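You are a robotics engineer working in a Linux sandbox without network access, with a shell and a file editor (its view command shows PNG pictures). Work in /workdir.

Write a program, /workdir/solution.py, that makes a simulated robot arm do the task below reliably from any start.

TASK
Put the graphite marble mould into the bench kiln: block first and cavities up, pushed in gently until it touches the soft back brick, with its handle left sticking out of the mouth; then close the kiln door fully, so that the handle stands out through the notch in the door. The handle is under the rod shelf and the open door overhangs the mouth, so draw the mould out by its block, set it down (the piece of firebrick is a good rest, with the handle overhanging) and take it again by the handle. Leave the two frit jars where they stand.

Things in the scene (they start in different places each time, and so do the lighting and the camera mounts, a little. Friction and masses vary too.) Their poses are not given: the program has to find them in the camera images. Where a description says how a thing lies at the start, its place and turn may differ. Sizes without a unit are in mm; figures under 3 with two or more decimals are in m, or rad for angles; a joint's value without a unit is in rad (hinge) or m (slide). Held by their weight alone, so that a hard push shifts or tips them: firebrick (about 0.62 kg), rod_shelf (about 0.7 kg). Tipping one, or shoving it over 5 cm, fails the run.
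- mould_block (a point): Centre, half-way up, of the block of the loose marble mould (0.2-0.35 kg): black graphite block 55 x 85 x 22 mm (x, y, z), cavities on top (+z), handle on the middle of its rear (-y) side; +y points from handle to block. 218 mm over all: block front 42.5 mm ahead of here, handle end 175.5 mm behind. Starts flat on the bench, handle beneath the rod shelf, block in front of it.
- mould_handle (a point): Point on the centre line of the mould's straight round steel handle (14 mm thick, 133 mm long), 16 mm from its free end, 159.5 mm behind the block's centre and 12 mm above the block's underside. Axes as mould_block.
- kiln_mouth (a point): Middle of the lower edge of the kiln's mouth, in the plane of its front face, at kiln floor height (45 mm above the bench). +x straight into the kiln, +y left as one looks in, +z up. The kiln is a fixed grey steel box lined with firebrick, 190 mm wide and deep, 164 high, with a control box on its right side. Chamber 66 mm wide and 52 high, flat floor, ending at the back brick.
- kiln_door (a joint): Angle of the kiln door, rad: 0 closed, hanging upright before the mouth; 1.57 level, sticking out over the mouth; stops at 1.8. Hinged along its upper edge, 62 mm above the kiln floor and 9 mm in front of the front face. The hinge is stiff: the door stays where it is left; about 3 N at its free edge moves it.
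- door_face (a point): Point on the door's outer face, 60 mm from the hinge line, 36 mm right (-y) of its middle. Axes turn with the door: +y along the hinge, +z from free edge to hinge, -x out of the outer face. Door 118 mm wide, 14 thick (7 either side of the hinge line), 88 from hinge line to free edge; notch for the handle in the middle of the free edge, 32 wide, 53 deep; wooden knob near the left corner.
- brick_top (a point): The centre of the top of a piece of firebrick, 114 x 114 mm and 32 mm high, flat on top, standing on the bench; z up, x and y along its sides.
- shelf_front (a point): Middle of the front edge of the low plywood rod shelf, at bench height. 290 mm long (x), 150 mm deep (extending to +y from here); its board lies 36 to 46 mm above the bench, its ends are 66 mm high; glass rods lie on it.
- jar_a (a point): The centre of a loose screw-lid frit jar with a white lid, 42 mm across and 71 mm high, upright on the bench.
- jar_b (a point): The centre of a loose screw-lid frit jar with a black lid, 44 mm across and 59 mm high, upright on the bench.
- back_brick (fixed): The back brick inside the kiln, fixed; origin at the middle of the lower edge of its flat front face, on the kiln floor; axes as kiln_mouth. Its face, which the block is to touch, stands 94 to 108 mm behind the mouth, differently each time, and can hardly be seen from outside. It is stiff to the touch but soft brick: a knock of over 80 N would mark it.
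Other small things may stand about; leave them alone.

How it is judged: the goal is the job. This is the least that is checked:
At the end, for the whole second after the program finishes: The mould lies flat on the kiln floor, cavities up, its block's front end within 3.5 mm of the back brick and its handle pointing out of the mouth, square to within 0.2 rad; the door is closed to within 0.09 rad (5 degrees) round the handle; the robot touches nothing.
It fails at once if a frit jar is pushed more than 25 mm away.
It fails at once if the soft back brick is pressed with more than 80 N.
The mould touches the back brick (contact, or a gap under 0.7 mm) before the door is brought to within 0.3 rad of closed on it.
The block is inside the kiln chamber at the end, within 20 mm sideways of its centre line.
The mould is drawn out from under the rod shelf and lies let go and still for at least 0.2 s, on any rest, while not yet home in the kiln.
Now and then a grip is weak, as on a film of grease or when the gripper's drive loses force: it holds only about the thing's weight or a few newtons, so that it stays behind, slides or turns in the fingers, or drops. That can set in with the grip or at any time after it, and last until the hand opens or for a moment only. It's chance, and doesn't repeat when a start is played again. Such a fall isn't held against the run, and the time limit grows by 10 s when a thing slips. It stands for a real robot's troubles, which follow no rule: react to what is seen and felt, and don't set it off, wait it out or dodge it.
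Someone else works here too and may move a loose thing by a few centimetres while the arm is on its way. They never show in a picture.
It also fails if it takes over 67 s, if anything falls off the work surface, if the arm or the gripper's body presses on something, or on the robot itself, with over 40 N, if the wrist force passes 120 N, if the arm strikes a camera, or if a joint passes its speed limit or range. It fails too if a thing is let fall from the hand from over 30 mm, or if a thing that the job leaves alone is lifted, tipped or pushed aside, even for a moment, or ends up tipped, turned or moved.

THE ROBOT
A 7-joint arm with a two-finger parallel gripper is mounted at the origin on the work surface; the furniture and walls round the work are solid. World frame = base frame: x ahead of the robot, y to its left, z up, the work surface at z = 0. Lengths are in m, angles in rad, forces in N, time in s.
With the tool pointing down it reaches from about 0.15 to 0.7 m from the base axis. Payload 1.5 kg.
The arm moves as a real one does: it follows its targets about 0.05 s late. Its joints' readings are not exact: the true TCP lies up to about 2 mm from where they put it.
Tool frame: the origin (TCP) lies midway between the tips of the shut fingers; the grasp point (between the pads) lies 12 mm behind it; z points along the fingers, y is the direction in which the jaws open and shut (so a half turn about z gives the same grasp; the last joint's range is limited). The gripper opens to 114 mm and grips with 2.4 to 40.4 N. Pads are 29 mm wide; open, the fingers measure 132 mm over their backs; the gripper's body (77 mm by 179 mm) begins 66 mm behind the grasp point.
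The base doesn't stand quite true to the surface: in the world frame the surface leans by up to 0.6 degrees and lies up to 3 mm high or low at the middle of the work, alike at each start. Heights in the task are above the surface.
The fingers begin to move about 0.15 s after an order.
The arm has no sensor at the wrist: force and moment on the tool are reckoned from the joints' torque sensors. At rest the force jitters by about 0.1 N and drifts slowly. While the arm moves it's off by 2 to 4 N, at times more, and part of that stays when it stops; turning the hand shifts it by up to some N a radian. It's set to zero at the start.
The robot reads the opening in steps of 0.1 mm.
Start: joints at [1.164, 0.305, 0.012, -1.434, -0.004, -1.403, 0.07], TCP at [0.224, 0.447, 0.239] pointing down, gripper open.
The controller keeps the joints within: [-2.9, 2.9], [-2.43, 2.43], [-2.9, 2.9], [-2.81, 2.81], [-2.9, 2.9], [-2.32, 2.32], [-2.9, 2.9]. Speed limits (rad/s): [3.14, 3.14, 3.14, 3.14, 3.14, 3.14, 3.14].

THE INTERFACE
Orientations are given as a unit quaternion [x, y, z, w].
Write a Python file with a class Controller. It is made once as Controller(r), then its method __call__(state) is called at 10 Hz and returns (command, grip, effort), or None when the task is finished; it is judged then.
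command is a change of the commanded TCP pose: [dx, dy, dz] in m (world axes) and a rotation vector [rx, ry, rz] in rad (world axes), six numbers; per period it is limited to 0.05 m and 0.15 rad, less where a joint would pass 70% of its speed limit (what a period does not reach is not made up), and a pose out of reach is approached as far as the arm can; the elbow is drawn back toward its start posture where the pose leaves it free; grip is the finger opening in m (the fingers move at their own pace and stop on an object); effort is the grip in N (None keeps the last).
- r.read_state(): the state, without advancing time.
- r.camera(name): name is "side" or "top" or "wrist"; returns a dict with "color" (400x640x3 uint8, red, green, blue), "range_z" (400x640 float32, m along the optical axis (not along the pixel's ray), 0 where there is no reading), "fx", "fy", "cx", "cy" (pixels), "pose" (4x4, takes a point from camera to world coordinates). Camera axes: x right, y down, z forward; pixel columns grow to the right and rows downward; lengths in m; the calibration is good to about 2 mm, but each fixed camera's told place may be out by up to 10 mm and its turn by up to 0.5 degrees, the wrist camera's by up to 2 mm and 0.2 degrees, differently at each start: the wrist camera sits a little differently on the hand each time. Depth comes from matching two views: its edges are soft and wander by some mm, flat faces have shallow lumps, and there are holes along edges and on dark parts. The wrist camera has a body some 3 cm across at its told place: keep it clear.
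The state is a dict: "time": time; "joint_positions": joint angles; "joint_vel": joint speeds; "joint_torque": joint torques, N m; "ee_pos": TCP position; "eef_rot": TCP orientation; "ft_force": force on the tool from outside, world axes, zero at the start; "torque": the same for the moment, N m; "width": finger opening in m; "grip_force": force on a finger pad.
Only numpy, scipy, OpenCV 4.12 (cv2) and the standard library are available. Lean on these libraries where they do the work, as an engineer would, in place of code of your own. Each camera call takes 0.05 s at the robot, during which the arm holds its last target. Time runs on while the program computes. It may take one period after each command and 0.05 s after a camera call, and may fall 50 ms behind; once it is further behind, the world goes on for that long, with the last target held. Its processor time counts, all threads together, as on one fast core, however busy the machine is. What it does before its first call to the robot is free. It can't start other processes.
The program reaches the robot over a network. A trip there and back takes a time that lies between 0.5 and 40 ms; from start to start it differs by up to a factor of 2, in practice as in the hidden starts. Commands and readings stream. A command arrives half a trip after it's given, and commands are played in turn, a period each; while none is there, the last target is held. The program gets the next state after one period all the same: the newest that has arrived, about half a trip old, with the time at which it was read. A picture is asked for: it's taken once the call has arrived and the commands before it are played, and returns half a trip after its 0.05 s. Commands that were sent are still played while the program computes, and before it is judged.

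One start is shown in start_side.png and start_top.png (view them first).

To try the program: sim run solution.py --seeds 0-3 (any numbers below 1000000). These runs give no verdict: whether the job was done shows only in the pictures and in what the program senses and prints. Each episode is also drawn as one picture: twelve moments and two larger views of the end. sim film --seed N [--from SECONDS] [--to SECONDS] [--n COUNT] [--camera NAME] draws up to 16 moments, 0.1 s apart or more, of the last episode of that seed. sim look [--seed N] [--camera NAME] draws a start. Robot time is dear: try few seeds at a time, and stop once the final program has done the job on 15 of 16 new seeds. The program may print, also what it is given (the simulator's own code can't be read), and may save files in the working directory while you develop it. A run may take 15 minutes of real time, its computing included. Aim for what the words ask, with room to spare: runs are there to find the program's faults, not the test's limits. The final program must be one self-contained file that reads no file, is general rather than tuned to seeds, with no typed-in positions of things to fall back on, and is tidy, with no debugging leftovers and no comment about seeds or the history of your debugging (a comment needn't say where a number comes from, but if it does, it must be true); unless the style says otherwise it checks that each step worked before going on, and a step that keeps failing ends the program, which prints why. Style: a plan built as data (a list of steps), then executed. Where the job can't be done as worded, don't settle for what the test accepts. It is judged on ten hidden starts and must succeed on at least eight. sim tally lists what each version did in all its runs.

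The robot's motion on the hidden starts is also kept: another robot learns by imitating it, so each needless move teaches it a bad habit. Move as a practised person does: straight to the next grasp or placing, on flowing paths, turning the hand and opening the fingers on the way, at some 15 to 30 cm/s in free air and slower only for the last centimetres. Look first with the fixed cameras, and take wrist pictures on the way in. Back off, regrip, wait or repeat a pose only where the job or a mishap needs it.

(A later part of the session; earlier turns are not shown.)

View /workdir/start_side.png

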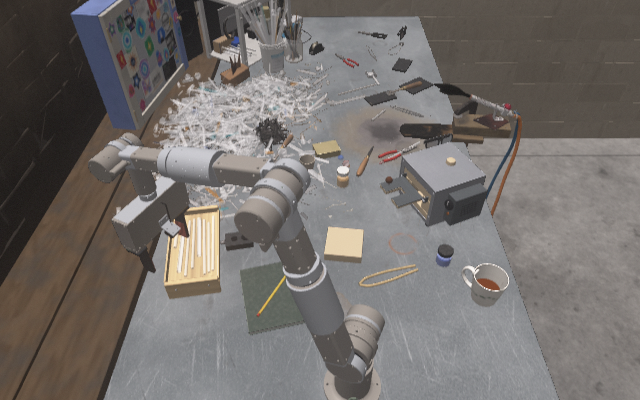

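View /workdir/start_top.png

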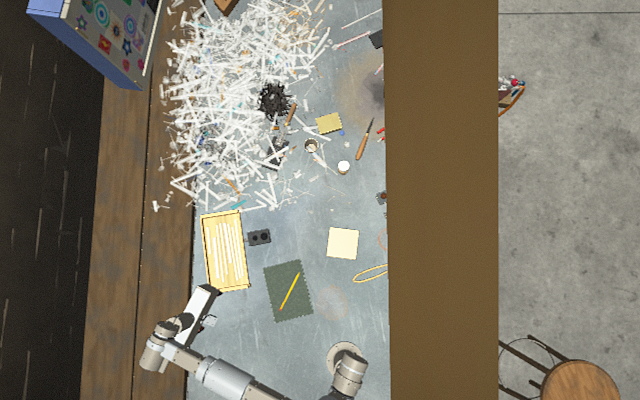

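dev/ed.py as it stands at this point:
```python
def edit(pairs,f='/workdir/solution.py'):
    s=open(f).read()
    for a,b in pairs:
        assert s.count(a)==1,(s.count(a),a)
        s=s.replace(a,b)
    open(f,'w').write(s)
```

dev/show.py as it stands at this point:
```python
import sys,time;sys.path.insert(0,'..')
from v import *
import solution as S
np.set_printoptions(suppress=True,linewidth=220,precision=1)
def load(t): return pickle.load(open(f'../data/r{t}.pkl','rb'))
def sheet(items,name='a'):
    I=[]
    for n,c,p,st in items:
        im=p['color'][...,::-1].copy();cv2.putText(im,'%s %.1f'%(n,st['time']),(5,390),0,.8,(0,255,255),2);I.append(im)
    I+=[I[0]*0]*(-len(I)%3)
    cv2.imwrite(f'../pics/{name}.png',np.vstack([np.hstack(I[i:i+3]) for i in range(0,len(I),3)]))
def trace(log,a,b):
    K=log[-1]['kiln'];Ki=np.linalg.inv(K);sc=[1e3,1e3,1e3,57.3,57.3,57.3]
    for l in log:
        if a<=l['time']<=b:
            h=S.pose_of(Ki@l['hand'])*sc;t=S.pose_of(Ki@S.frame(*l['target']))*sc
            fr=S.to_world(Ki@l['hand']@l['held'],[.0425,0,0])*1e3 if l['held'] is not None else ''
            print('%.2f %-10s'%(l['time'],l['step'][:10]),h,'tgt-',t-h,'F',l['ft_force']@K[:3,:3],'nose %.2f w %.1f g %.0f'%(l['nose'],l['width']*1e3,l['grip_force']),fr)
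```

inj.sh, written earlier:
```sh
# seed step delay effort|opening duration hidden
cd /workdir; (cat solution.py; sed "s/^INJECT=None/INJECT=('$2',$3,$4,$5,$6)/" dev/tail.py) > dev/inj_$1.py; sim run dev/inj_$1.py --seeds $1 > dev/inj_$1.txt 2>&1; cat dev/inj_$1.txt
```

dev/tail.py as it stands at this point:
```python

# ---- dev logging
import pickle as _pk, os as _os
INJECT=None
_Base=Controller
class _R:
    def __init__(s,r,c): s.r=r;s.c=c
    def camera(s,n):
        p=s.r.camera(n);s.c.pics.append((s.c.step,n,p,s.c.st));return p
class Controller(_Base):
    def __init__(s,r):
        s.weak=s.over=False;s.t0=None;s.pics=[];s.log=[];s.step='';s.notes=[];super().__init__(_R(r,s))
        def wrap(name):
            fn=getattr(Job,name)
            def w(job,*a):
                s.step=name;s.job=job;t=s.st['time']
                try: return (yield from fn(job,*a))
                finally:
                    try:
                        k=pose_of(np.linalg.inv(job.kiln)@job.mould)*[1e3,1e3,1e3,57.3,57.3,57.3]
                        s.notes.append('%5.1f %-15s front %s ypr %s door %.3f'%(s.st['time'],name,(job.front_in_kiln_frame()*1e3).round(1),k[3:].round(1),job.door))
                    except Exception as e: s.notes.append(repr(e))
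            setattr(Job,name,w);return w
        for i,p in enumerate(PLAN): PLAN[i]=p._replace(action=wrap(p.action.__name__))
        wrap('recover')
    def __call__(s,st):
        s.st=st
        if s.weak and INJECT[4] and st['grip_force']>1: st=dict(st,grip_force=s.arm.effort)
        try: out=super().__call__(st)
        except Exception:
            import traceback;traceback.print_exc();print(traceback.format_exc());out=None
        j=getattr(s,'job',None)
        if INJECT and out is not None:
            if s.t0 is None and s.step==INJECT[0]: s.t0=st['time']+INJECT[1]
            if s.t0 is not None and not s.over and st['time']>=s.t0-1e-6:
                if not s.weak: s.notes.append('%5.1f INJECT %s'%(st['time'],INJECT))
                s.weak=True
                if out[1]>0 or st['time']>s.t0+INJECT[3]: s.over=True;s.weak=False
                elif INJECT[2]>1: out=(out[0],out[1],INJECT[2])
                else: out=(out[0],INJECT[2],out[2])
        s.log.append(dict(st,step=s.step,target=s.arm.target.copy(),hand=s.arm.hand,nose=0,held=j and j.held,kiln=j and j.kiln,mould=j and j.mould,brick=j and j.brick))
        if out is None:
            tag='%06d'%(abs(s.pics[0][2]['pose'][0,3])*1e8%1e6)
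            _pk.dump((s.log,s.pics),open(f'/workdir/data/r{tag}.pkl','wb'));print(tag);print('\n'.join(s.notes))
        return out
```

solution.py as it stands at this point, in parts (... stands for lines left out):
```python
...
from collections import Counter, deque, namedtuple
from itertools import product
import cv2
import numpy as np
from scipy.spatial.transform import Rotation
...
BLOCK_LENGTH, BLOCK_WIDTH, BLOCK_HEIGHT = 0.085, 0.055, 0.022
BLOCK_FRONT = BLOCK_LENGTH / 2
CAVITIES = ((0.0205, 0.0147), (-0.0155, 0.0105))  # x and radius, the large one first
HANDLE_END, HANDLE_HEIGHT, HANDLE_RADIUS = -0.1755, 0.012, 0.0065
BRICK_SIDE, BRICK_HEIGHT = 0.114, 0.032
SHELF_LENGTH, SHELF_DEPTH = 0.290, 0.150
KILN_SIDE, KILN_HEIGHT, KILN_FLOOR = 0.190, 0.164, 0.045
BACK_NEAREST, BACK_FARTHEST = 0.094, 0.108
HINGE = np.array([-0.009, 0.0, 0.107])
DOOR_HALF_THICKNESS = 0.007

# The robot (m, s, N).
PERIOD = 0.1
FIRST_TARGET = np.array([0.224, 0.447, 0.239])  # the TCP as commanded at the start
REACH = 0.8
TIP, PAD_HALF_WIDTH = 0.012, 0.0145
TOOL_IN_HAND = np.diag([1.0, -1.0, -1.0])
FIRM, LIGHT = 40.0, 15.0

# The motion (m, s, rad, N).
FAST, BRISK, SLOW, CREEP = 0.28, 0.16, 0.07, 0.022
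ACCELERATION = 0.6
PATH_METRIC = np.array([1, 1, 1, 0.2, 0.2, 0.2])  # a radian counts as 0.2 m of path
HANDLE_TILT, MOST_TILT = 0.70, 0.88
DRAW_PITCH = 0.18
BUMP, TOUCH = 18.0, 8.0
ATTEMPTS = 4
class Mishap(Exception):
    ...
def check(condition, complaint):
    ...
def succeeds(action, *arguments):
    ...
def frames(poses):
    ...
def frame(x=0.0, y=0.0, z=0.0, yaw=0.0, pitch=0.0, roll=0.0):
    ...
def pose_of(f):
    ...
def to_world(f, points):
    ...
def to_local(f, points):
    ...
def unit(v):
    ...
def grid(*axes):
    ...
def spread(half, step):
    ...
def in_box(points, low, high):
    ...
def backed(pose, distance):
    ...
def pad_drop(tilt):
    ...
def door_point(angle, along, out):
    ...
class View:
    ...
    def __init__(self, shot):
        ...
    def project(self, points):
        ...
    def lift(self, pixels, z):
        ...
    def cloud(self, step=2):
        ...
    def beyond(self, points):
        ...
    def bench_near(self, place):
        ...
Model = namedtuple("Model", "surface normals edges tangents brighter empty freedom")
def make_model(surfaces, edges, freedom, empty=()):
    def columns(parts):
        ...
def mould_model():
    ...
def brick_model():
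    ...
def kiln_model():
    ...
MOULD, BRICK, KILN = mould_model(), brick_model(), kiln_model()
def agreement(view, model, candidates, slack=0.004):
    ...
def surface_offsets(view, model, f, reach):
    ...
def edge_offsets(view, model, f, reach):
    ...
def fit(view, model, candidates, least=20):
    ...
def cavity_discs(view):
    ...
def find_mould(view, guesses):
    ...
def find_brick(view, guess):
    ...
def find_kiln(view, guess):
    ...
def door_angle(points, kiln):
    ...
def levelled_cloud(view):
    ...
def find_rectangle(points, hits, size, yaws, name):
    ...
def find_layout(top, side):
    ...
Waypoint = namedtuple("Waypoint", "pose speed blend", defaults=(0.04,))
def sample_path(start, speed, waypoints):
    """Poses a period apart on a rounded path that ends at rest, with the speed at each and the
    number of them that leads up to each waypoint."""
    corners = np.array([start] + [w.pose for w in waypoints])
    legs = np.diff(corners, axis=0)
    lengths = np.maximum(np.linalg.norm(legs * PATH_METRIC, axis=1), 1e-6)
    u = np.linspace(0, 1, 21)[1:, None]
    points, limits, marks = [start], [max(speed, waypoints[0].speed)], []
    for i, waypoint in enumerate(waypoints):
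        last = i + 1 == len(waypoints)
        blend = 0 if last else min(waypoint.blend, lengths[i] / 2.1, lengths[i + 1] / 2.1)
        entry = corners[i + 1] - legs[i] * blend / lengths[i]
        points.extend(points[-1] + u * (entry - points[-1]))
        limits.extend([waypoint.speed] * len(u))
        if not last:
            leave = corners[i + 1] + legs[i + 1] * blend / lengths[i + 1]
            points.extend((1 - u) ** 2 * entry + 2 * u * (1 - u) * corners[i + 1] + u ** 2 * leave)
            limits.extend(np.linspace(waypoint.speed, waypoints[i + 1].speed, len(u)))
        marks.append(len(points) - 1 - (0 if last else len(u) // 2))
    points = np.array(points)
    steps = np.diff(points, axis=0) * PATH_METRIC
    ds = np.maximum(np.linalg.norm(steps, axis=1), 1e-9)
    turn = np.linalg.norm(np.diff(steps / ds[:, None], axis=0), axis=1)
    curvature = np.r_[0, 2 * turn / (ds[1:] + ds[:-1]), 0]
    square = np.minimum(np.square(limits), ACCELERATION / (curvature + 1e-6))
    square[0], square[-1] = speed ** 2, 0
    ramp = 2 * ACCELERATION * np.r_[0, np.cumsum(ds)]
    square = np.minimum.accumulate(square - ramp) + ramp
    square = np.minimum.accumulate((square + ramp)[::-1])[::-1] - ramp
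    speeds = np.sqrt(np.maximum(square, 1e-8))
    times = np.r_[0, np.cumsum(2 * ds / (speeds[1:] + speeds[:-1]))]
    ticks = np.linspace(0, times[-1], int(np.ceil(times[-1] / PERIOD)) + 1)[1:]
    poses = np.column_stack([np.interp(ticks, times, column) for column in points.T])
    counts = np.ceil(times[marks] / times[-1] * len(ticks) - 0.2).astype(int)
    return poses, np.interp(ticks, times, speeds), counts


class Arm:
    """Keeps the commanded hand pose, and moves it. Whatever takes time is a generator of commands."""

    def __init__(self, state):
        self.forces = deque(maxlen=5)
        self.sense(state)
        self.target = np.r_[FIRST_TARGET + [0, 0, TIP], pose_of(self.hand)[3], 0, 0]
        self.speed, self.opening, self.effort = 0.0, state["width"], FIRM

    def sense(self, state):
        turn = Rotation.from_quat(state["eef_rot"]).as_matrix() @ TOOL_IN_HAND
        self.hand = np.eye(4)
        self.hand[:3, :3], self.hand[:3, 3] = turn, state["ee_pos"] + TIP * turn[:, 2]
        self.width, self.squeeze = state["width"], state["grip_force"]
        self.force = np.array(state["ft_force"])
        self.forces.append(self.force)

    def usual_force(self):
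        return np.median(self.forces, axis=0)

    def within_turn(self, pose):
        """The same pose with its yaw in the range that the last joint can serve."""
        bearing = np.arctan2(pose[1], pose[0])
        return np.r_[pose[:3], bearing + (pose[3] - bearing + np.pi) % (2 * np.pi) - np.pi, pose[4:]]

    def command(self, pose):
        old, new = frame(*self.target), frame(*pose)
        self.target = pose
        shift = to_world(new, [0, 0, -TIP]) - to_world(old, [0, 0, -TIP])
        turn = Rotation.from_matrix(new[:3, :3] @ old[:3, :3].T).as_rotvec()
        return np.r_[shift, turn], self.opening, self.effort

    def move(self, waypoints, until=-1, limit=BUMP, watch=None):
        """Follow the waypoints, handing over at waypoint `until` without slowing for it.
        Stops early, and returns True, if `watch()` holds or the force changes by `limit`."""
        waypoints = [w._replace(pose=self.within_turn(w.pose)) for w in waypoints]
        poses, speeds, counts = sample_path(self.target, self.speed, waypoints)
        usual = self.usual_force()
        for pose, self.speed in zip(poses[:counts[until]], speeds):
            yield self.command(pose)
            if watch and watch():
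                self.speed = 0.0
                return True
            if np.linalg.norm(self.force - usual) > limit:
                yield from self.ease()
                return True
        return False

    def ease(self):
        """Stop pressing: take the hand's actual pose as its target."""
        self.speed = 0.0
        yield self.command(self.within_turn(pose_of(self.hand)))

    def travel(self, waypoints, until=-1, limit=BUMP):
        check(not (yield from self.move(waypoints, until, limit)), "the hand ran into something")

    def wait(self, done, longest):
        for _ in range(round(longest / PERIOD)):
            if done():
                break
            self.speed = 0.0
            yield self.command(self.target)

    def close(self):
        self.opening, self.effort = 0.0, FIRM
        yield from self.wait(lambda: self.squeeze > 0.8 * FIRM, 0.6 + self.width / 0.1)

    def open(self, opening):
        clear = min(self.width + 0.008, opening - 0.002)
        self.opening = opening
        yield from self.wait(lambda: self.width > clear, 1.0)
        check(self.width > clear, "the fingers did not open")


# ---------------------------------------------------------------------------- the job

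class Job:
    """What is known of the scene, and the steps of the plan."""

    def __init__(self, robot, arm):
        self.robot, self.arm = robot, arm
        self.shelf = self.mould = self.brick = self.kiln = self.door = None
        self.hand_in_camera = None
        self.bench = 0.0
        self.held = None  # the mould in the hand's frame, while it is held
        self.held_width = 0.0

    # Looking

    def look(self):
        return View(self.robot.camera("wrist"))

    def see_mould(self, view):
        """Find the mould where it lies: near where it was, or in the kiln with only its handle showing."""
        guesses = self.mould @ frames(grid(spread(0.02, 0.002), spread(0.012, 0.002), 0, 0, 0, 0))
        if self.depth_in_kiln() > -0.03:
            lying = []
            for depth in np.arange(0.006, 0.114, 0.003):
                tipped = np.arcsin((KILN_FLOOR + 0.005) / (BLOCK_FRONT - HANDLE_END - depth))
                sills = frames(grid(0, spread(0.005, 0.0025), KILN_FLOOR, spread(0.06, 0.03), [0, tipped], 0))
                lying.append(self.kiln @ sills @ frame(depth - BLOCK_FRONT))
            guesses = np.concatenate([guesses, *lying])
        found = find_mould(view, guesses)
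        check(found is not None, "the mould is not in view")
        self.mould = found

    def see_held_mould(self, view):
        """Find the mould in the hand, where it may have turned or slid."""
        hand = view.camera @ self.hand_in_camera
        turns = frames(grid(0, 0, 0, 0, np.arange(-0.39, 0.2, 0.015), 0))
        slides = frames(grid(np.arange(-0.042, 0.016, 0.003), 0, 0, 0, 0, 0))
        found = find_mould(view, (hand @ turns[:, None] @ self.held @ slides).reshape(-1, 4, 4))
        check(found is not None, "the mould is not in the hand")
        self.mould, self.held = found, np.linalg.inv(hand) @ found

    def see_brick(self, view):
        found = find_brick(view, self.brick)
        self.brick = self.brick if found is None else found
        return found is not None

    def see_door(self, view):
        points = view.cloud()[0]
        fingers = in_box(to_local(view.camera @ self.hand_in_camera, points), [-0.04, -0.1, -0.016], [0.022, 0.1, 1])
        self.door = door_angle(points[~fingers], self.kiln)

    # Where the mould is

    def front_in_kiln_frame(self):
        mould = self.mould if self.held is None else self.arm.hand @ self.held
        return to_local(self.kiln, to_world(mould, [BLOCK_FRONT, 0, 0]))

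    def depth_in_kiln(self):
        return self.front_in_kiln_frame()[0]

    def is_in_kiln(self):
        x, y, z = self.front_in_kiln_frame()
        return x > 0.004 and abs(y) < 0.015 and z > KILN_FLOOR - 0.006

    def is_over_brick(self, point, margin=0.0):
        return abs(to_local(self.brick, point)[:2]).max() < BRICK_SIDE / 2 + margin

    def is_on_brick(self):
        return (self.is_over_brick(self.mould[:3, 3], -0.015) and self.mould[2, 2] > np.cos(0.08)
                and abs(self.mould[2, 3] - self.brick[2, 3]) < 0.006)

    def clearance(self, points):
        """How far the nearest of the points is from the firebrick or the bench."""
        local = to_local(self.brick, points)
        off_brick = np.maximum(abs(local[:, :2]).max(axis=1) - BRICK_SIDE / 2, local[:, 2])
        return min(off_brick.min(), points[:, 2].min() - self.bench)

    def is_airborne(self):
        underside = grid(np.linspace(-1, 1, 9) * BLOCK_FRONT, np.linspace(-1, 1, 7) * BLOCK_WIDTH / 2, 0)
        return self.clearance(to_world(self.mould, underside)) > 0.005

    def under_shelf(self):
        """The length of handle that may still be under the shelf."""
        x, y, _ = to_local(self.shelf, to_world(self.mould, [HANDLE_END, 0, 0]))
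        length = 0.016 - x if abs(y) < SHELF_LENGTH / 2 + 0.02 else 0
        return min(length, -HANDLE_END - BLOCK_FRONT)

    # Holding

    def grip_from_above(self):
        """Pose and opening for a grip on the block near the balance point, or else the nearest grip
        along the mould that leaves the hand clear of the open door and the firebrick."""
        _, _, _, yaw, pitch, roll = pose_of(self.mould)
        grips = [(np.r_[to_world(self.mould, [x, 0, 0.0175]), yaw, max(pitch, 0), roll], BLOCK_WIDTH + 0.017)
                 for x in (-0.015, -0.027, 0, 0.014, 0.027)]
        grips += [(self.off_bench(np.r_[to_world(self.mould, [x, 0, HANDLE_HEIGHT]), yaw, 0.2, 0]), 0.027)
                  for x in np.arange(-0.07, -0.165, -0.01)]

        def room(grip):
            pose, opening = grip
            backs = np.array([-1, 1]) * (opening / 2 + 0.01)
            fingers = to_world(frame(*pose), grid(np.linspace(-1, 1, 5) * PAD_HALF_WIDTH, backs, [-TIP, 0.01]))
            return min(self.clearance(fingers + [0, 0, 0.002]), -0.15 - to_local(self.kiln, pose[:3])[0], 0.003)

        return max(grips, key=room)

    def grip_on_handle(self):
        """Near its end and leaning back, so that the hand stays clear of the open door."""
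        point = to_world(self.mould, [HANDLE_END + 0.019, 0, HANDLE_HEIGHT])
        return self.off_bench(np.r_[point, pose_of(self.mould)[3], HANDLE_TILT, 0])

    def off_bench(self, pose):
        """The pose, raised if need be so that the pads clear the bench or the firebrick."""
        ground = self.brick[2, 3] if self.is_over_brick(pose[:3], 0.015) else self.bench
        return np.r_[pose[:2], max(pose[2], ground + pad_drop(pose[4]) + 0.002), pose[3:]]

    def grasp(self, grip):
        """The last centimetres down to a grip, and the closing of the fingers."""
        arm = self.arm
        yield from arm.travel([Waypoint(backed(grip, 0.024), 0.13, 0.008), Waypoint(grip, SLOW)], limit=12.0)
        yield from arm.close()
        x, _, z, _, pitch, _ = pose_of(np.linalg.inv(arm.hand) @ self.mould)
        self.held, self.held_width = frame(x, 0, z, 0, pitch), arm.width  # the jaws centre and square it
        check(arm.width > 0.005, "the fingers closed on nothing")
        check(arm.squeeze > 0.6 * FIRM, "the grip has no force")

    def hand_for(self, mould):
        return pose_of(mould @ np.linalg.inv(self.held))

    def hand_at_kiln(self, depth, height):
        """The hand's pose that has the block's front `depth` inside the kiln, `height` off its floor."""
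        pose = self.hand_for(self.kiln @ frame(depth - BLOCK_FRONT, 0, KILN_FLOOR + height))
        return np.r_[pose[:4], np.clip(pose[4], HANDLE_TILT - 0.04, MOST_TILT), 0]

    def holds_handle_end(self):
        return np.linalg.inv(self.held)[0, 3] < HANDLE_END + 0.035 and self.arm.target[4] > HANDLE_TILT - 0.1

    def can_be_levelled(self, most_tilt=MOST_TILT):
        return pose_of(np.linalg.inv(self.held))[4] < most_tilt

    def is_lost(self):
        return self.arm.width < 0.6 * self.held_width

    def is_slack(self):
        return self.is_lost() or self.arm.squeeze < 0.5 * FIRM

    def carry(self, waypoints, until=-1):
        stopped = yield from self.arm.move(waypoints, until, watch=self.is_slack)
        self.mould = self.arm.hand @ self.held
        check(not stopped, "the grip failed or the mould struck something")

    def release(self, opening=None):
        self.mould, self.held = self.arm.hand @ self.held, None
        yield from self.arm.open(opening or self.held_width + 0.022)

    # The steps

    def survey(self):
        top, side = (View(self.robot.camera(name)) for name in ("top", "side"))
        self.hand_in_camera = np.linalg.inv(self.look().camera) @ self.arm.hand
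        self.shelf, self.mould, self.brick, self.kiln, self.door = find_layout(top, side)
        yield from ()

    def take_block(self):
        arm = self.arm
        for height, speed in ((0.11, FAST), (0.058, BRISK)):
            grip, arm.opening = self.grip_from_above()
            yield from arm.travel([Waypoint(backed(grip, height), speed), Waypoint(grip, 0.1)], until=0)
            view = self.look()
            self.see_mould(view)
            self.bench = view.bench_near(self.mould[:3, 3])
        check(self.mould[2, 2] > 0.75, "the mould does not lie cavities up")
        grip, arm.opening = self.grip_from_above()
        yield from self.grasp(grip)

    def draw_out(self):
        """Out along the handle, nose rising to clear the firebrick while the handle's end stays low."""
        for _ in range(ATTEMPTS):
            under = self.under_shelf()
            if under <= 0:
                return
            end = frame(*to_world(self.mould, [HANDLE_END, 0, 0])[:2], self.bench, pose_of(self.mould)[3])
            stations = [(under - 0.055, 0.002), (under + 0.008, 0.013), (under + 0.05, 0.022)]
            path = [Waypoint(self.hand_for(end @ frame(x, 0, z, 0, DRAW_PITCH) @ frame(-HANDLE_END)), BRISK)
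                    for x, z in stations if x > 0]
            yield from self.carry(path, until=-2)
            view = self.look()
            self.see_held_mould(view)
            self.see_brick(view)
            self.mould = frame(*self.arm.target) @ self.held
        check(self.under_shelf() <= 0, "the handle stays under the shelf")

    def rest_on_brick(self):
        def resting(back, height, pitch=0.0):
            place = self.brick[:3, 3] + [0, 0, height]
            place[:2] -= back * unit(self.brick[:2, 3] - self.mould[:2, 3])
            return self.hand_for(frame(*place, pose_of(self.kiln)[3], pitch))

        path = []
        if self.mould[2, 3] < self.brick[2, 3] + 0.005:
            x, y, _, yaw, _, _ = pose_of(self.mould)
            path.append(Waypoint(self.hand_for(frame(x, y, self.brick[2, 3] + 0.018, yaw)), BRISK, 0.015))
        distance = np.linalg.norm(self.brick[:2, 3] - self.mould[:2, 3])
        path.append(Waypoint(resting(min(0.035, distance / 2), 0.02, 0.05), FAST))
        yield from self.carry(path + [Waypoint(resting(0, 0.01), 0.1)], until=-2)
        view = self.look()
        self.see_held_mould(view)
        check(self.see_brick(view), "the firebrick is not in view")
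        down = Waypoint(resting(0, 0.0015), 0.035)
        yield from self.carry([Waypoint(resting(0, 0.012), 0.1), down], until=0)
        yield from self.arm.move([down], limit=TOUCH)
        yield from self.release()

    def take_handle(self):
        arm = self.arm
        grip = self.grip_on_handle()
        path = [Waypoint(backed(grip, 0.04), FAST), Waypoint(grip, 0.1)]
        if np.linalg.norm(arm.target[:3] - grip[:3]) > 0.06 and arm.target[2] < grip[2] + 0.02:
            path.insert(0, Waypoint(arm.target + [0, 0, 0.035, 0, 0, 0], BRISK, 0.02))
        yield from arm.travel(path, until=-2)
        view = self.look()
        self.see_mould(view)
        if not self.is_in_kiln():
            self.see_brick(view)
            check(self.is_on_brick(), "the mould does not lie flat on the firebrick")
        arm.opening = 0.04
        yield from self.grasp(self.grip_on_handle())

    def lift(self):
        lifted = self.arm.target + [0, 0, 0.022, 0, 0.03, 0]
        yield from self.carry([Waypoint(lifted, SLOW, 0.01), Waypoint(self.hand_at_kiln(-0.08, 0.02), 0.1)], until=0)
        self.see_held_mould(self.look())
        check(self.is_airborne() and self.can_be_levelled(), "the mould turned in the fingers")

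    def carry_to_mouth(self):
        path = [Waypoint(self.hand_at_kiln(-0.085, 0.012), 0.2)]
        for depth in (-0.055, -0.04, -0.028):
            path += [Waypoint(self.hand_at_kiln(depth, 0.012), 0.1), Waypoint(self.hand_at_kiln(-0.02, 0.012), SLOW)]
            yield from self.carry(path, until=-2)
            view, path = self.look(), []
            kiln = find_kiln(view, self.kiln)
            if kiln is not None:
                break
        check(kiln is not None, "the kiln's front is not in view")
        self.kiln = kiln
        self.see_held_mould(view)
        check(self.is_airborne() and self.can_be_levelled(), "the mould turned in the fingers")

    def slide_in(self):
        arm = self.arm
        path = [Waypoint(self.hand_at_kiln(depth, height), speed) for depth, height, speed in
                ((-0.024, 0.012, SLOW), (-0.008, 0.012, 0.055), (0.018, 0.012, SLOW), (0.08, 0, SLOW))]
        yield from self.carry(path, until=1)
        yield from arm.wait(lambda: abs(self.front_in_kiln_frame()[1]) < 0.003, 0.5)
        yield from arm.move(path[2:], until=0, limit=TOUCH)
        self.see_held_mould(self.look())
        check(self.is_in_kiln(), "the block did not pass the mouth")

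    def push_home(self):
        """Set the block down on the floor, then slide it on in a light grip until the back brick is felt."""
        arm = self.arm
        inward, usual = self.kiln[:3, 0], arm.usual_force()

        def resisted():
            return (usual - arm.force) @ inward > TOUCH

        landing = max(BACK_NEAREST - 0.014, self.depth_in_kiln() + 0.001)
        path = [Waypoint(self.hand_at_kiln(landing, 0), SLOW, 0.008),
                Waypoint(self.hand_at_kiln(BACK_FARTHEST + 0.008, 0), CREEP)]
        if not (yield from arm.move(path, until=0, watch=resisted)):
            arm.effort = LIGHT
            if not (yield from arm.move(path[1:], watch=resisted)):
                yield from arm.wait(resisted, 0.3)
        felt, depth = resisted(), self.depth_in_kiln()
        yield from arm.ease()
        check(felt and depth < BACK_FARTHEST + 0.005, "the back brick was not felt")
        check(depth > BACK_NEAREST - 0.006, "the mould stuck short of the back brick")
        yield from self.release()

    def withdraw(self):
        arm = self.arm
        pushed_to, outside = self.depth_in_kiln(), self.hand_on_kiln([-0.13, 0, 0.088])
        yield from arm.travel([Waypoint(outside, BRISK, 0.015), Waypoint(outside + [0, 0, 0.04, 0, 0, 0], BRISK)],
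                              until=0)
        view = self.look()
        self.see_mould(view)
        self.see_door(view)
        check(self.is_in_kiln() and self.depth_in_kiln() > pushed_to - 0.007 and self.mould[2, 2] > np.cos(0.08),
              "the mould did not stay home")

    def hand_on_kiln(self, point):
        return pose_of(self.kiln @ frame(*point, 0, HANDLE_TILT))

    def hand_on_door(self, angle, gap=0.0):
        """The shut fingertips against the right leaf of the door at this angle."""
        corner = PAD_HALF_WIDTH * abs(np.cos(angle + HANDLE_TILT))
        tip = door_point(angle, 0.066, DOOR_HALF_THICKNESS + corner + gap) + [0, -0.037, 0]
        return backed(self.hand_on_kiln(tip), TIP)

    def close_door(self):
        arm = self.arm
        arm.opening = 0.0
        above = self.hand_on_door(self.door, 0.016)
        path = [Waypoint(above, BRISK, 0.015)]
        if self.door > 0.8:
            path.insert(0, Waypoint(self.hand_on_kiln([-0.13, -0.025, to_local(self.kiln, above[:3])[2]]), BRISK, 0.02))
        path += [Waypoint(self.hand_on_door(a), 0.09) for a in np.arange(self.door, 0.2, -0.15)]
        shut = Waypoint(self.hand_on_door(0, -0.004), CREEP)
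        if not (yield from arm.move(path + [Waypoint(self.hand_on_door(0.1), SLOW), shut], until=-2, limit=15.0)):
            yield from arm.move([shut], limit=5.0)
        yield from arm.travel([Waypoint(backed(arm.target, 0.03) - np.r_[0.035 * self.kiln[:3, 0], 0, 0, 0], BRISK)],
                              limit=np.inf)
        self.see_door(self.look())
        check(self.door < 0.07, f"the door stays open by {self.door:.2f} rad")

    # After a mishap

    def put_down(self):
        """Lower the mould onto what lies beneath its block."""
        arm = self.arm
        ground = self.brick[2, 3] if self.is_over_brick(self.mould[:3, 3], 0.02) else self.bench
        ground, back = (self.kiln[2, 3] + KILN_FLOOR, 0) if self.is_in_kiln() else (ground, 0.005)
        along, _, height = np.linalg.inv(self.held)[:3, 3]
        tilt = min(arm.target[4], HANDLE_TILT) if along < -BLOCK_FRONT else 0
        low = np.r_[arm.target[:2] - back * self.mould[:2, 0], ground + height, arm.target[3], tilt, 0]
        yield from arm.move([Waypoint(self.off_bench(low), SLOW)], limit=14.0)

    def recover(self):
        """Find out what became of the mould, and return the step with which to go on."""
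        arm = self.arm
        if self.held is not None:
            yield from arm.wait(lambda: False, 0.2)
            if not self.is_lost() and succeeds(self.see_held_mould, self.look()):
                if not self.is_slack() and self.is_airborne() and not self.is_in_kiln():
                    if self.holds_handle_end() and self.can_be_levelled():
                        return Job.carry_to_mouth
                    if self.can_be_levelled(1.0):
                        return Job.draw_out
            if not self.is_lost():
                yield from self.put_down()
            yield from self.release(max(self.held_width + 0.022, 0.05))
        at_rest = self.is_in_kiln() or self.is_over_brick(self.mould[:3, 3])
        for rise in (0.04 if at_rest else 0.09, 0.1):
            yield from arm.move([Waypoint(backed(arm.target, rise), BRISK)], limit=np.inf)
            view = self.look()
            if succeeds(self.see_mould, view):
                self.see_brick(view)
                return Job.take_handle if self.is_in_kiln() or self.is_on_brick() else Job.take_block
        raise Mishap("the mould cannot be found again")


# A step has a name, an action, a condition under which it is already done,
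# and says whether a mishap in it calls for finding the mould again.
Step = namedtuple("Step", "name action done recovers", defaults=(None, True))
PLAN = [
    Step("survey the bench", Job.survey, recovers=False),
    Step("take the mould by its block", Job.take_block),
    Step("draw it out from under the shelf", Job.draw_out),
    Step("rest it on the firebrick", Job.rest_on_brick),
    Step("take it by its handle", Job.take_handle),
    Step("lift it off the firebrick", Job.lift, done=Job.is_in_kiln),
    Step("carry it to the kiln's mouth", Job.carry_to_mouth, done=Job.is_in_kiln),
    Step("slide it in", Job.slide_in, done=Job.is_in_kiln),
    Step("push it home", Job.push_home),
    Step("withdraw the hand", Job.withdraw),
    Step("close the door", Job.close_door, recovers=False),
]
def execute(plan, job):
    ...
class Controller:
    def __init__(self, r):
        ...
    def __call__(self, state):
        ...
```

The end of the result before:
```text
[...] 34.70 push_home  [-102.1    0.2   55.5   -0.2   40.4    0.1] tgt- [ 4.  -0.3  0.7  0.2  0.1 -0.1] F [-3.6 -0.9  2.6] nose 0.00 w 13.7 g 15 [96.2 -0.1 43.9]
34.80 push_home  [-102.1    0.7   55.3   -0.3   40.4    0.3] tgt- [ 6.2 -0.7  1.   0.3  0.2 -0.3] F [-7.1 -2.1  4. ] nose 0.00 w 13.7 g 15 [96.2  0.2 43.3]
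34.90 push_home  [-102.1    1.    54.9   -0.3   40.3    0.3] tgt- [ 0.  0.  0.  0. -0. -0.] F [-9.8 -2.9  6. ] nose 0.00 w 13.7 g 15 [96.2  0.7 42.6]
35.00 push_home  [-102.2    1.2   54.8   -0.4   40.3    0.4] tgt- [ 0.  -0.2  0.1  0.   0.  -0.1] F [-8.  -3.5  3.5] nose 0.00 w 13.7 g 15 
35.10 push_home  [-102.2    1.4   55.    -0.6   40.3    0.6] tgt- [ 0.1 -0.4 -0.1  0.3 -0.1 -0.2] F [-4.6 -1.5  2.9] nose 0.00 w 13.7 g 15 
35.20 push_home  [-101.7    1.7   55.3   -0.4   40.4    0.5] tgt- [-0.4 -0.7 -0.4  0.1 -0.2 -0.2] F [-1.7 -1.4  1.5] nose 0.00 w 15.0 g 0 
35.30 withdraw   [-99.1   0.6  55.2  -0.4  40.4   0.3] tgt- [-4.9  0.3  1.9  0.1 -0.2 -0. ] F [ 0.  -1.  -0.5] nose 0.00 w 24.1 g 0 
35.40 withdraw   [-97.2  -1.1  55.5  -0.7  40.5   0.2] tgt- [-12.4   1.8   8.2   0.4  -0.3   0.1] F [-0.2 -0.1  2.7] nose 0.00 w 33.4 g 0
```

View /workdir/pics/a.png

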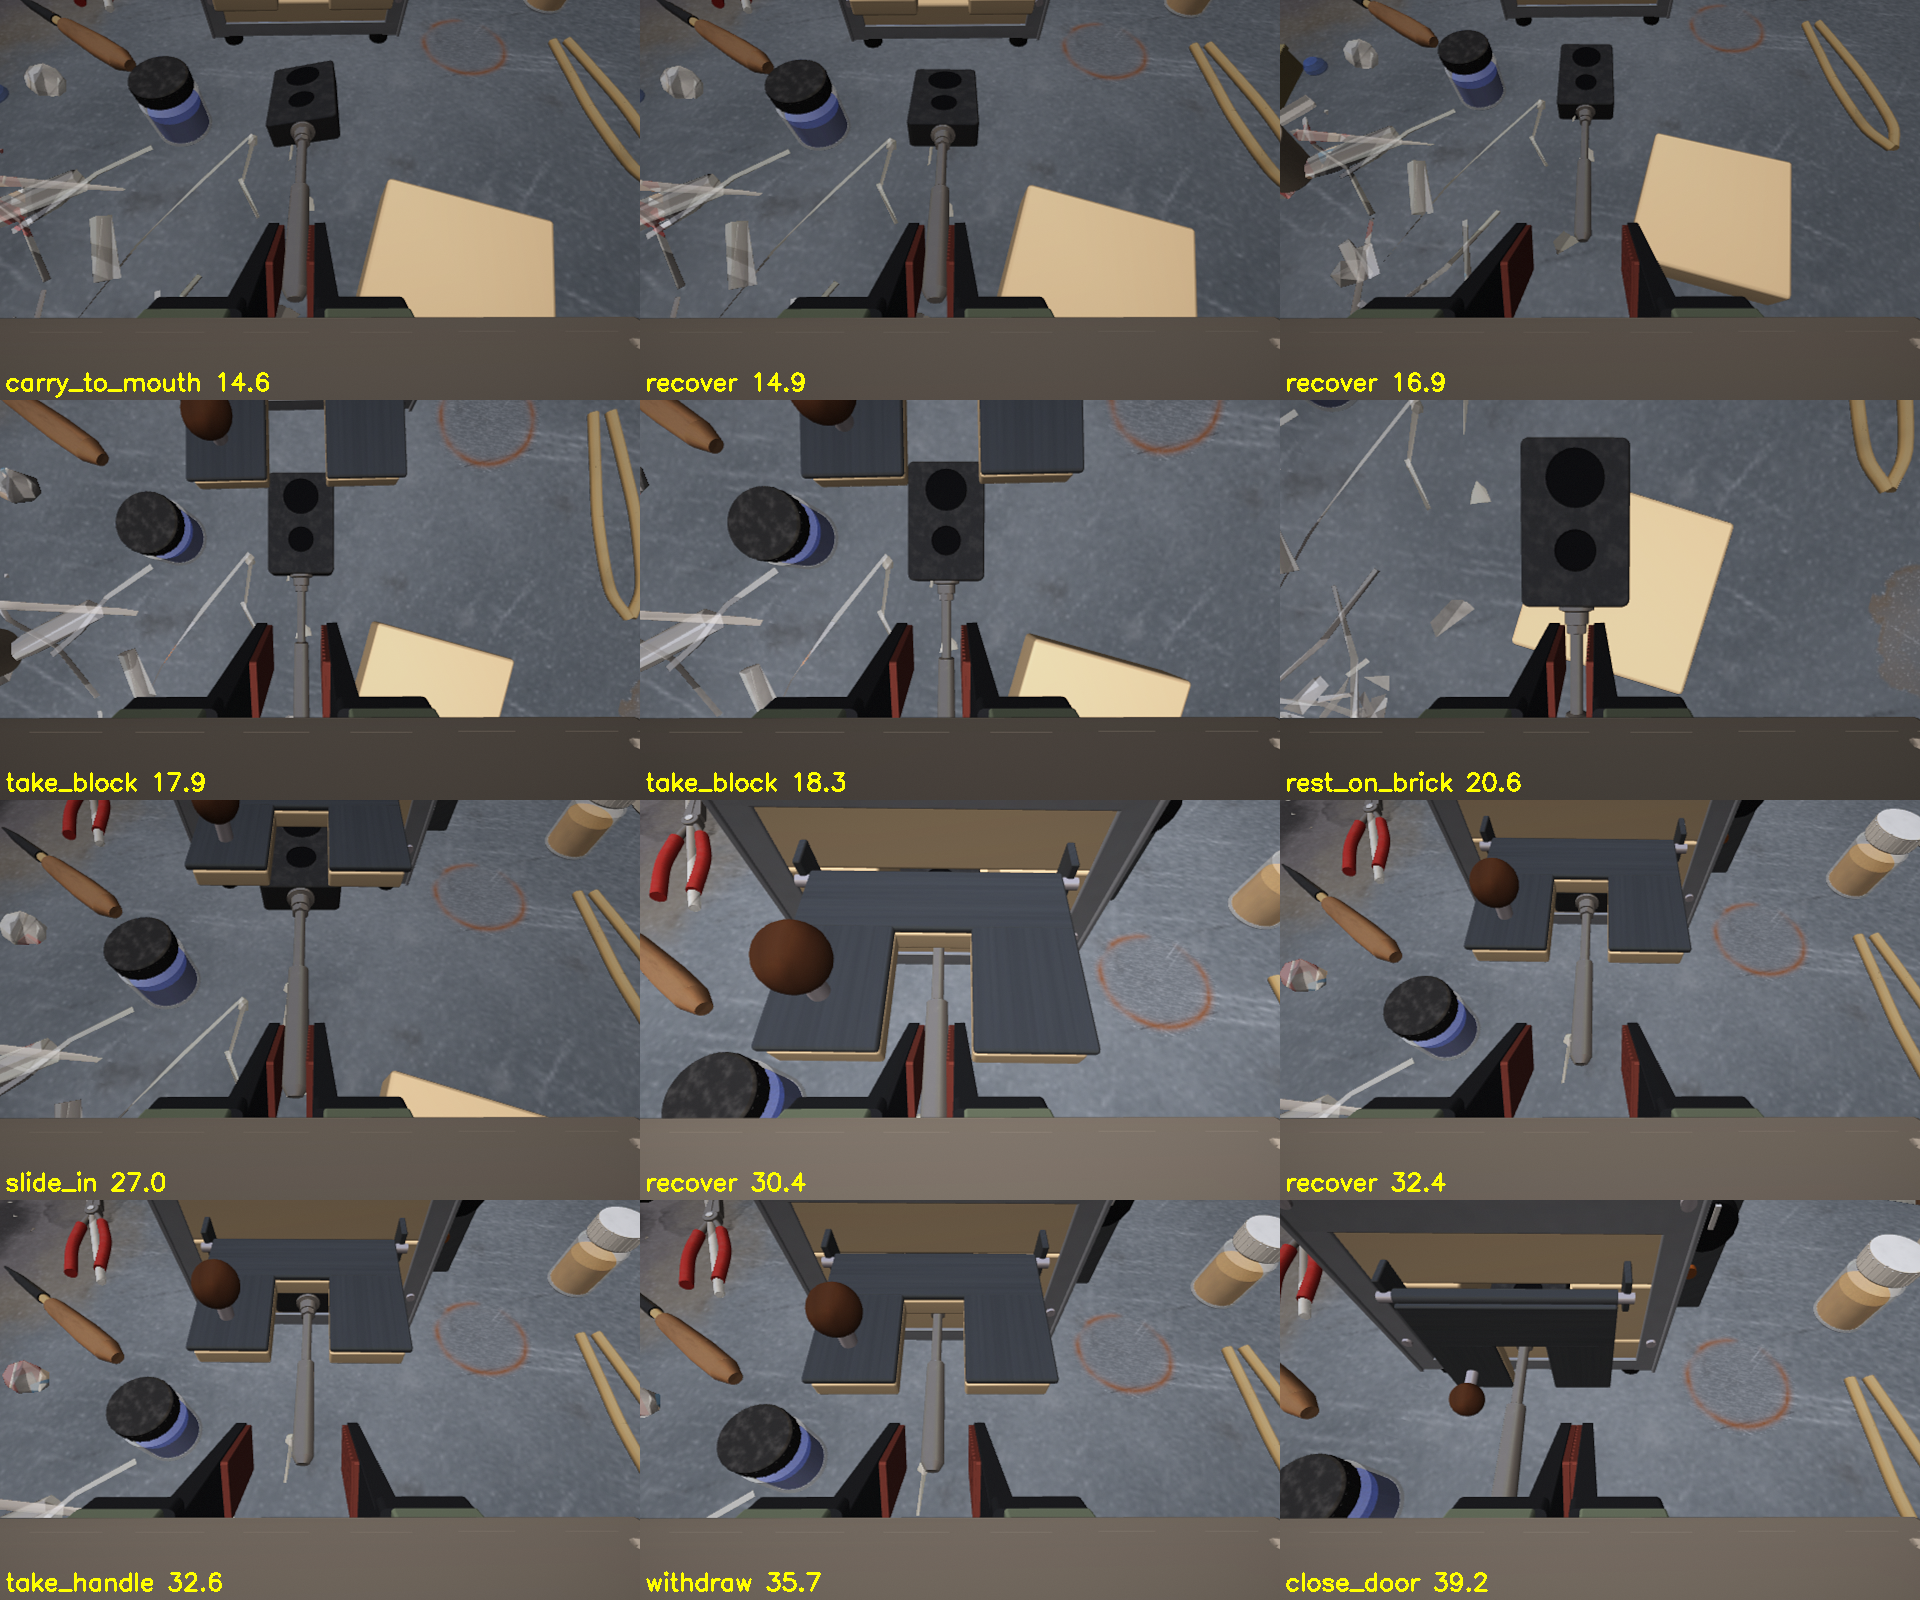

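```bash
cd /workdir/dev; python3 - <<'E'
from ed import edit
s=open('../solution.py').read()
def between(a,b): return s[s.index(a):s.index(b)]
edit([
("FIRM, LIGHT = 40.0, 15.0","EFFORT = 40.0"),
('self.speed, self.opening, self.effort = 0.0, state["width"], FIRM','self.speed, self.opening = 0.0, state["width"]'),
("self.opening, self.effort\n\n    def move","self.opening, EFFORT\n\n    def move"),
("        self.opening, self.effort = 0.0, FIRM\n","        self.opening = 0.0\n"),
("self.squeeze > 0.8 * FIRM","self.squeeze > 0.8 * EFFORT"),
("arm.squeeze > 0.6 * FIRM","arm.squeeze > 0.7 * EFFORT"),
("self.arm.squeeze < 0.5 * FIRM","self.arm.squeeze < 0.7 * EFFORT"),
("z > KILN_FLOOR - 0.006","z > KILN_FLOOR - 0.018"),
("then slide it on in a light grip until","then slide it on slowly until"),
(between("        if not (yield from arm.move(path, until=0, watch=resisted))","        felt, depth"),
"""        if not (yield from arm.move(path, watch=resisted)):
            yield from arm.wait(resisted, 0.3)
"""),
("if not self.is_lost() and succeeds(self.see_held_mould, self.look()):","if not (self.is_lost() or self.is_in_kiln()) and succeeds(self.see_held_mould, self.look()):"),
])
edit([("s.arm.effort","40.0")],'tail.py')
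E
python3 - <<'E'
from show import *
import glob
for f in sorted(glob.glob('../data/r*.pkl')):
  l,p=pickle.load(open(f,'rb'));K=l[-1]['kiln'];n,c,q,st=p[-1]
  if n!='close_door':continue
  Q=S.to_local(K,S.View(q).cloud(1)[0]);s=(abs(abs(Q[:,1])-.037)<.014)&(Q[:,2]>.025)&(Q[:,2]<.09)&(Q[:,0]>-.024)&(Q[:,0]<-.010)
  s2=(abs(abs(Q[:,1])-.087)<.005)&(Q[:,2]>.03)&(Q[:,2]<.13)&(abs(Q[:,0]-.004)<.008)
  a=np.polyfit(.107-Q[s,2],Q[s,0],1);b=np.polyfit(.107-Q[s2,2],Q[s2,0],1)
  F=np.array([x['ft_force']@K[:3,:3] for x in l if x['step']=='close_door'])
  print(f[-10:-4],'door slope %.3f x %.1f frame slope %.3f x %.1f'%(-a[0],np.median(Q[s,0])*1e3,-b[0],np.median(Q[s2,0])*1e3),'peak',(F-F[:8].mean(0))[:,0].min().round(1))
E
sh inj.sh 33 draw_out 0.2 0.058 0.6 1; sh inj.sh 34 rest_on_brick 0.25 0.06 0.5 1; sh inj.sh 35 carry_to_mouth 0.25 0.02 0.5 1;  sh inj.sh 36 push_home 0.1 0.02 0.5 1
```

```text
011156 door slope 0.007 x -16.7 frame slope 0.002 x 3.8 peak -10.1
015190 door slope 0.005 x -16.4 frame slope 0.002 x 4.0 peak -10.6
079121 door slope 0.008 x -16.6 frame slope 0.002 x 3.9 peak -7.5
165916 door slope 0.004 x -17.4 frame slope 0.001 x 2.9 peak -9.6
169680 door slope 0.004 x -16.8 frame slope 0.008 x 3.9 peak -7.7
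183187 door slope 0.008 x -17.4 frame slope 0.001 x 3.2 peak -7.2
284753 door slope 0.001 x -17.6 frame slope 0.003 x 2.4 peak -6.5
436189 door slope 0.007 x -15.9 frame slope 0.003 x 4.6 peak -3.8
530514 door slope 0.006 x -17.3 frame slope 0.004 x 3.0 peak -7.1
564833 door slope 0.003 x -20.6 frame slope 0.004 x -0.1 peak -14.2
566133 door slope 0.005 x -16.9 frame slope -0.000 x 3.4 peak -9.8
612952 door slope 0.003 x -16.4 frame slope 0.000 x 3.9 peak -7.7
766968 door slope 0.003 x -16.5 frame slope 0.001 x 3.9 peak -7.4
769362 door slope 0.004 x -16.7 frame slope 0.002 x 3.6 peak -9.6
945826 door slope 0.007 x -16.4 frame slope -0.001 x 3.9 peak -6.2
seed 33: ran (25.18 s, 0.12 s of it while the program computed)
  peaks (forces smoothed over 0.04 s; joint_speed as a share of its limit): {'wrist_N': 12.52, 'joint_speed': 0.45}
  printed:
    Could not draw it out from under the shelf: the grip failed or the mould struck something.
    743032
      0.0 survey          front [-429.4 -115.4    0. ] ypr [-5.2 -0.   0. ] door 1.686
      4.4 take_block      front [-4.224e+02 -1.200e+02  3.000e-01] ypr [-8.4  0.2 -0.3] door 1.686
      4.6 INJECT ('draw_out', 0.2, 0.058, 0.6, 1)
      4.8 draw_out        front [-400.8 -124.1   16.7] ypr [-8.3  3.9 -0.3] door 1.686
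      6.8 recover         front [-3.971e+02 -1.362e+02  2.000e-01] ypr [-3.9  0.2  0.4] door 1.686
      8.8 take_block      front [-3.967e+02 -1.356e+02  1.000e-01] ypr [-3.9  0.2 -0.2] door 1.686
      9.7 draw_out        front [-308.8 -142.8   50.9] ypr [-3.8  9.7 -0.3] door 1.686
     11.6 rest_on_brick   front [-131.4 -140.5   33.4] ypr [ 0.2 -0.   0.1] door 1.686
     14.1 take_handle     front [-129.  -141.3   35.3] ypr [-0.5  0.3  0.4] door 1.686
     14.5 lift            front [-131.7 -142.2   52.3] ypr [-0.3  1.   0.1] door 1.686
     15.8 carry_to_mouth  front [-53.1   9.5  49.2] ypr [-2.  -0.3  0.3] door 1.686
     17.0 slide_in        front [14.2  1.4 56.4] ypr [0.3 0.  0.1] door 1.686
     19.6 push_home       front [103.2   1.5  43. ] ypr [ 0.  -0.2  0.5] door 1.686
     20.1 withdraw        front [103.2   4.1  42.4] ypr [ 0.6 -0.6  0.5] door 1.693
     23.8 close_door      front [103.2   4.1  42.4] ypr [ 0.6 -0.6  0.5] door 0.021
seed 33 drawn, picture: /workdir/pics/film_26_33.png
1 run
seed 34: ran (24.98 s, 0.06 s of it while the program computed)
  peaks (forces smoothed over 0.04 s; joint_speed as a share of its limit): {'wrist_N': 13.17, 'joint_speed': 0.59}
  printed:
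    Could not rest it on the firebrick: the grip failed or the mould struck something.
    644381
      0.0 survey          front [-505.3  116.9    0. ] ypr [ 3.4 -0.   0. ] door 1.490
      4.1 take_block      front [-513.   119.     1.1] ypr [3.9 0.2 0.1] door 1.490
      5.2 draw_out        front [-380.8  127.9   52.4] ypr [ 4.  10.1 -0.1] door 1.490
      5.5 INJECT ('rest_on_brick', 0.25, 0.06, 0.5, 1)
      5.7 rest_on_brick   front [-312.3   78.8   53.8] ypr [ 3.   8.  -0.1] door 1.490
      7.9 recover         front [-295.4   62.     1.3] ypr [ 1.4  0.2 -1.2] door 1.490
      9.9 take_block      front [-295.2   62.9    1.7] ypr [ 1.2  0.5 -0.4] door 1.490
      9.9 draw_out        front [-295.2   62.9    1.7] ypr [ 1.2  0.5 -0.4] door 1.490
     12.3 rest_on_brick   front [-140.2  -62.    35.1] ypr [ 0.1 -0.   0.1] door 1.490
     14.8 take_handle     front [-138.5  -62.7   33.6] ypr [-0.2  0.3  0.1] door 1.490
     15.2 lift            front [-139.5  -63.5   49.3] ypr [-0.2  0.6  0.2] door 1.490
     16.2 carry_to_mouth  front [-42.8   4.1  56. ] ypr [-0.7  0.1  0.2] door 1.490
     17.2 slide_in        front [13.2  1.2 56.9] ypr [ 0.3 -0.1 -0.2] door 1.490
     19.7 push_home       front [102.2   1.7  42.9] ypr [-0.3 -0.2  0.2] door 1.490
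     20.2 withdraw        front [102.2   3.2  42. ] ypr [-0.1 -0.7  0.1] door 1.497
     23.6 close_door      front [102.2   3.2  42. ] ypr [-0.1 -0.7  0.1] door 0.010
seed 34 drawn, picture: /workdir/pics/film_27_34.png
1 run
seed 35: ran (31.29 s, 0.12 s of it while the program computed)
  peaks (forces smoothed over 0.04 s; joint_speed as a share of its limit): {'wrist_N': 14.33, 'joint_speed': 0.57}
  printed:
    Could not carry it to the kiln's mouth: the grip failed or the mould struck something.
    274773
      0.0 survey          front [-432.   119.4    0. ] ypr [-33.9  -0.    0. ] door 1.499
      4.5 take_block      front [-430.9  119.6   -0.7] ypr [-32.   -0.1   0.3] door 1.499
      5.6 draw_out        front [-324.5   52.    50.6] ypr [-32.   10.3   0.3] door 1.499
      7.6 rest_on_brick   front [-216.2  -71.7   33.8] ypr [-0.   0.1  0.5] door 1.499
     10.2 take_handle     front [-212.8  -69.4   32.1] ypr [-2.1  0.4  0.2] door 1.499
     10.6 lift            front [-213.6  -71.    47.3] ypr [-1.9  0.4  0.1] door 1.499
     10.9 INJECT ('carry_to_mouth', 0.25, 0.02, 0.5, 1)
     11.1 carry_to_mouth  front [-161.   -42.1   58.3] ypr [-1.1  0.6  0.3] door 1.499
     13.3 recover         front [-112.9   31.6    0.2] ypr [ 15.8 -11.3   0. ] door 1.499
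     16.3 take_block      front [-116.1   30.9   -0.8] ypr [ 16.2 -11.8  -0.3] door 1.499
     16.3 draw_out        front [-116.1   30.9   -0.8] ypr [ 16.2 -11.8  -0.3] door 1.499
     18.6 rest_on_brick   front [-215.9  -66.4   34.8] ypr [ 0.2 -0.   0.5] door 1.499
     21.2 take_handle     front [-212.8  -67.7   32.2] ypr [-0.   0.5  0.5] door 1.499
     21.6 lift            front [-214.3  -67.4   48. ] ypr [ 0.5  0.4 -0. ] door 1.499
     22.8 carry_to_mouth  front [-49.    6.3  57.6] ypr [-1.   0.1  0.4] door 1.499
     23.9 slide_in        front [13.3  0.1 56.7] ypr [ 0.3 -0.3 -0.2] door 1.499
     26.2 push_home       front [96.3  1.2 43.1] ypr [-0.4 -0.2  0. ] door 1.499
     26.6 withdraw        front [98.3  1.8 41.8] ypr [-0.6 -0.8  0.1] door 1.517
     29.9 close_door      front [98.3  1.8 41.8] ypr [-0.6 -0.8  0.1] door 0.020
seed 35 drawn, picture: /workdir/pics/film_28_35.png
1 run
seed 36: ran (26.48 s, 0.18 s of it while the program computed)
  peaks (forces smoothed over 0.04 s; joint_speed as a share of its limit): {'wrist_N': 9.72, 'joint_speed': 0.41}
  printed:
    Could not push it home: the back brick was not felt.
    012963
      0.0 survey          front [-427.4  -80.1    0. ] ypr [-2.3 -0.   0. ] door 1.522
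      4.3 take_block      front [-430.2  -78.9    0.6] ypr [ 0.   0.4 -0.3] door 1.522
      5.4 draw_out        front [-299.9  -80.    51.5] ypr [ 0.1 10.1  0.5] door 1.522
      6.9 rest_on_brick   front [-180.2 -133.4   35.7] ypr [-0.2 -0.1  0.4] door 1.522
      9.5 take_handle     front [-179.3 -132.9   34.7] ypr [-0.3  0.4  0. ] door 1.522
      9.9 lift            front [-181.3 -134.    51. ] ypr [ 0.3  0.8 -0.2] door 1.522
     11.3 carry_to_mouth  front [-51.3   3.6  49.4] ypr [-2.7 -0.1 -0.2] door 1.522
     12.4 slide_in        front [19.9 -1.3 55.9] ypr [-0.3  0.1 -0.1] door 1.522
     12.6 INJECT ('push_home', 0.1, 0.02, 0.5, 1)
     15.4 push_home       front [116.1  -0.6  44.2] ypr [-0.3  0.1 -0.1] door 1.522
     16.5 recover         front [34.4 -1.  52.5] ypr [-0.  16.  -5.9] door 1.522
     18.4 take_handle     front [34.4  2.4 51.4] ypr [ 0.8 15.3 -0.6] door 1.522
     21.2 push_home       front [104.2   2.3  85.8] ypr [-0.2 12.5  0.6] door 1.522
     21.7 withdraw        front [105.   -1.1  41.7] ypr [-0.2 -0.8 -0.1] door 1.518
     25.1 close_door      front [105.   -1.1  41.7] ypr [-0.2 -0.8 -0.1] door 0.009
seed 36 drawn, picture: /workdir/pics/film_29_36.png
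1 run
```

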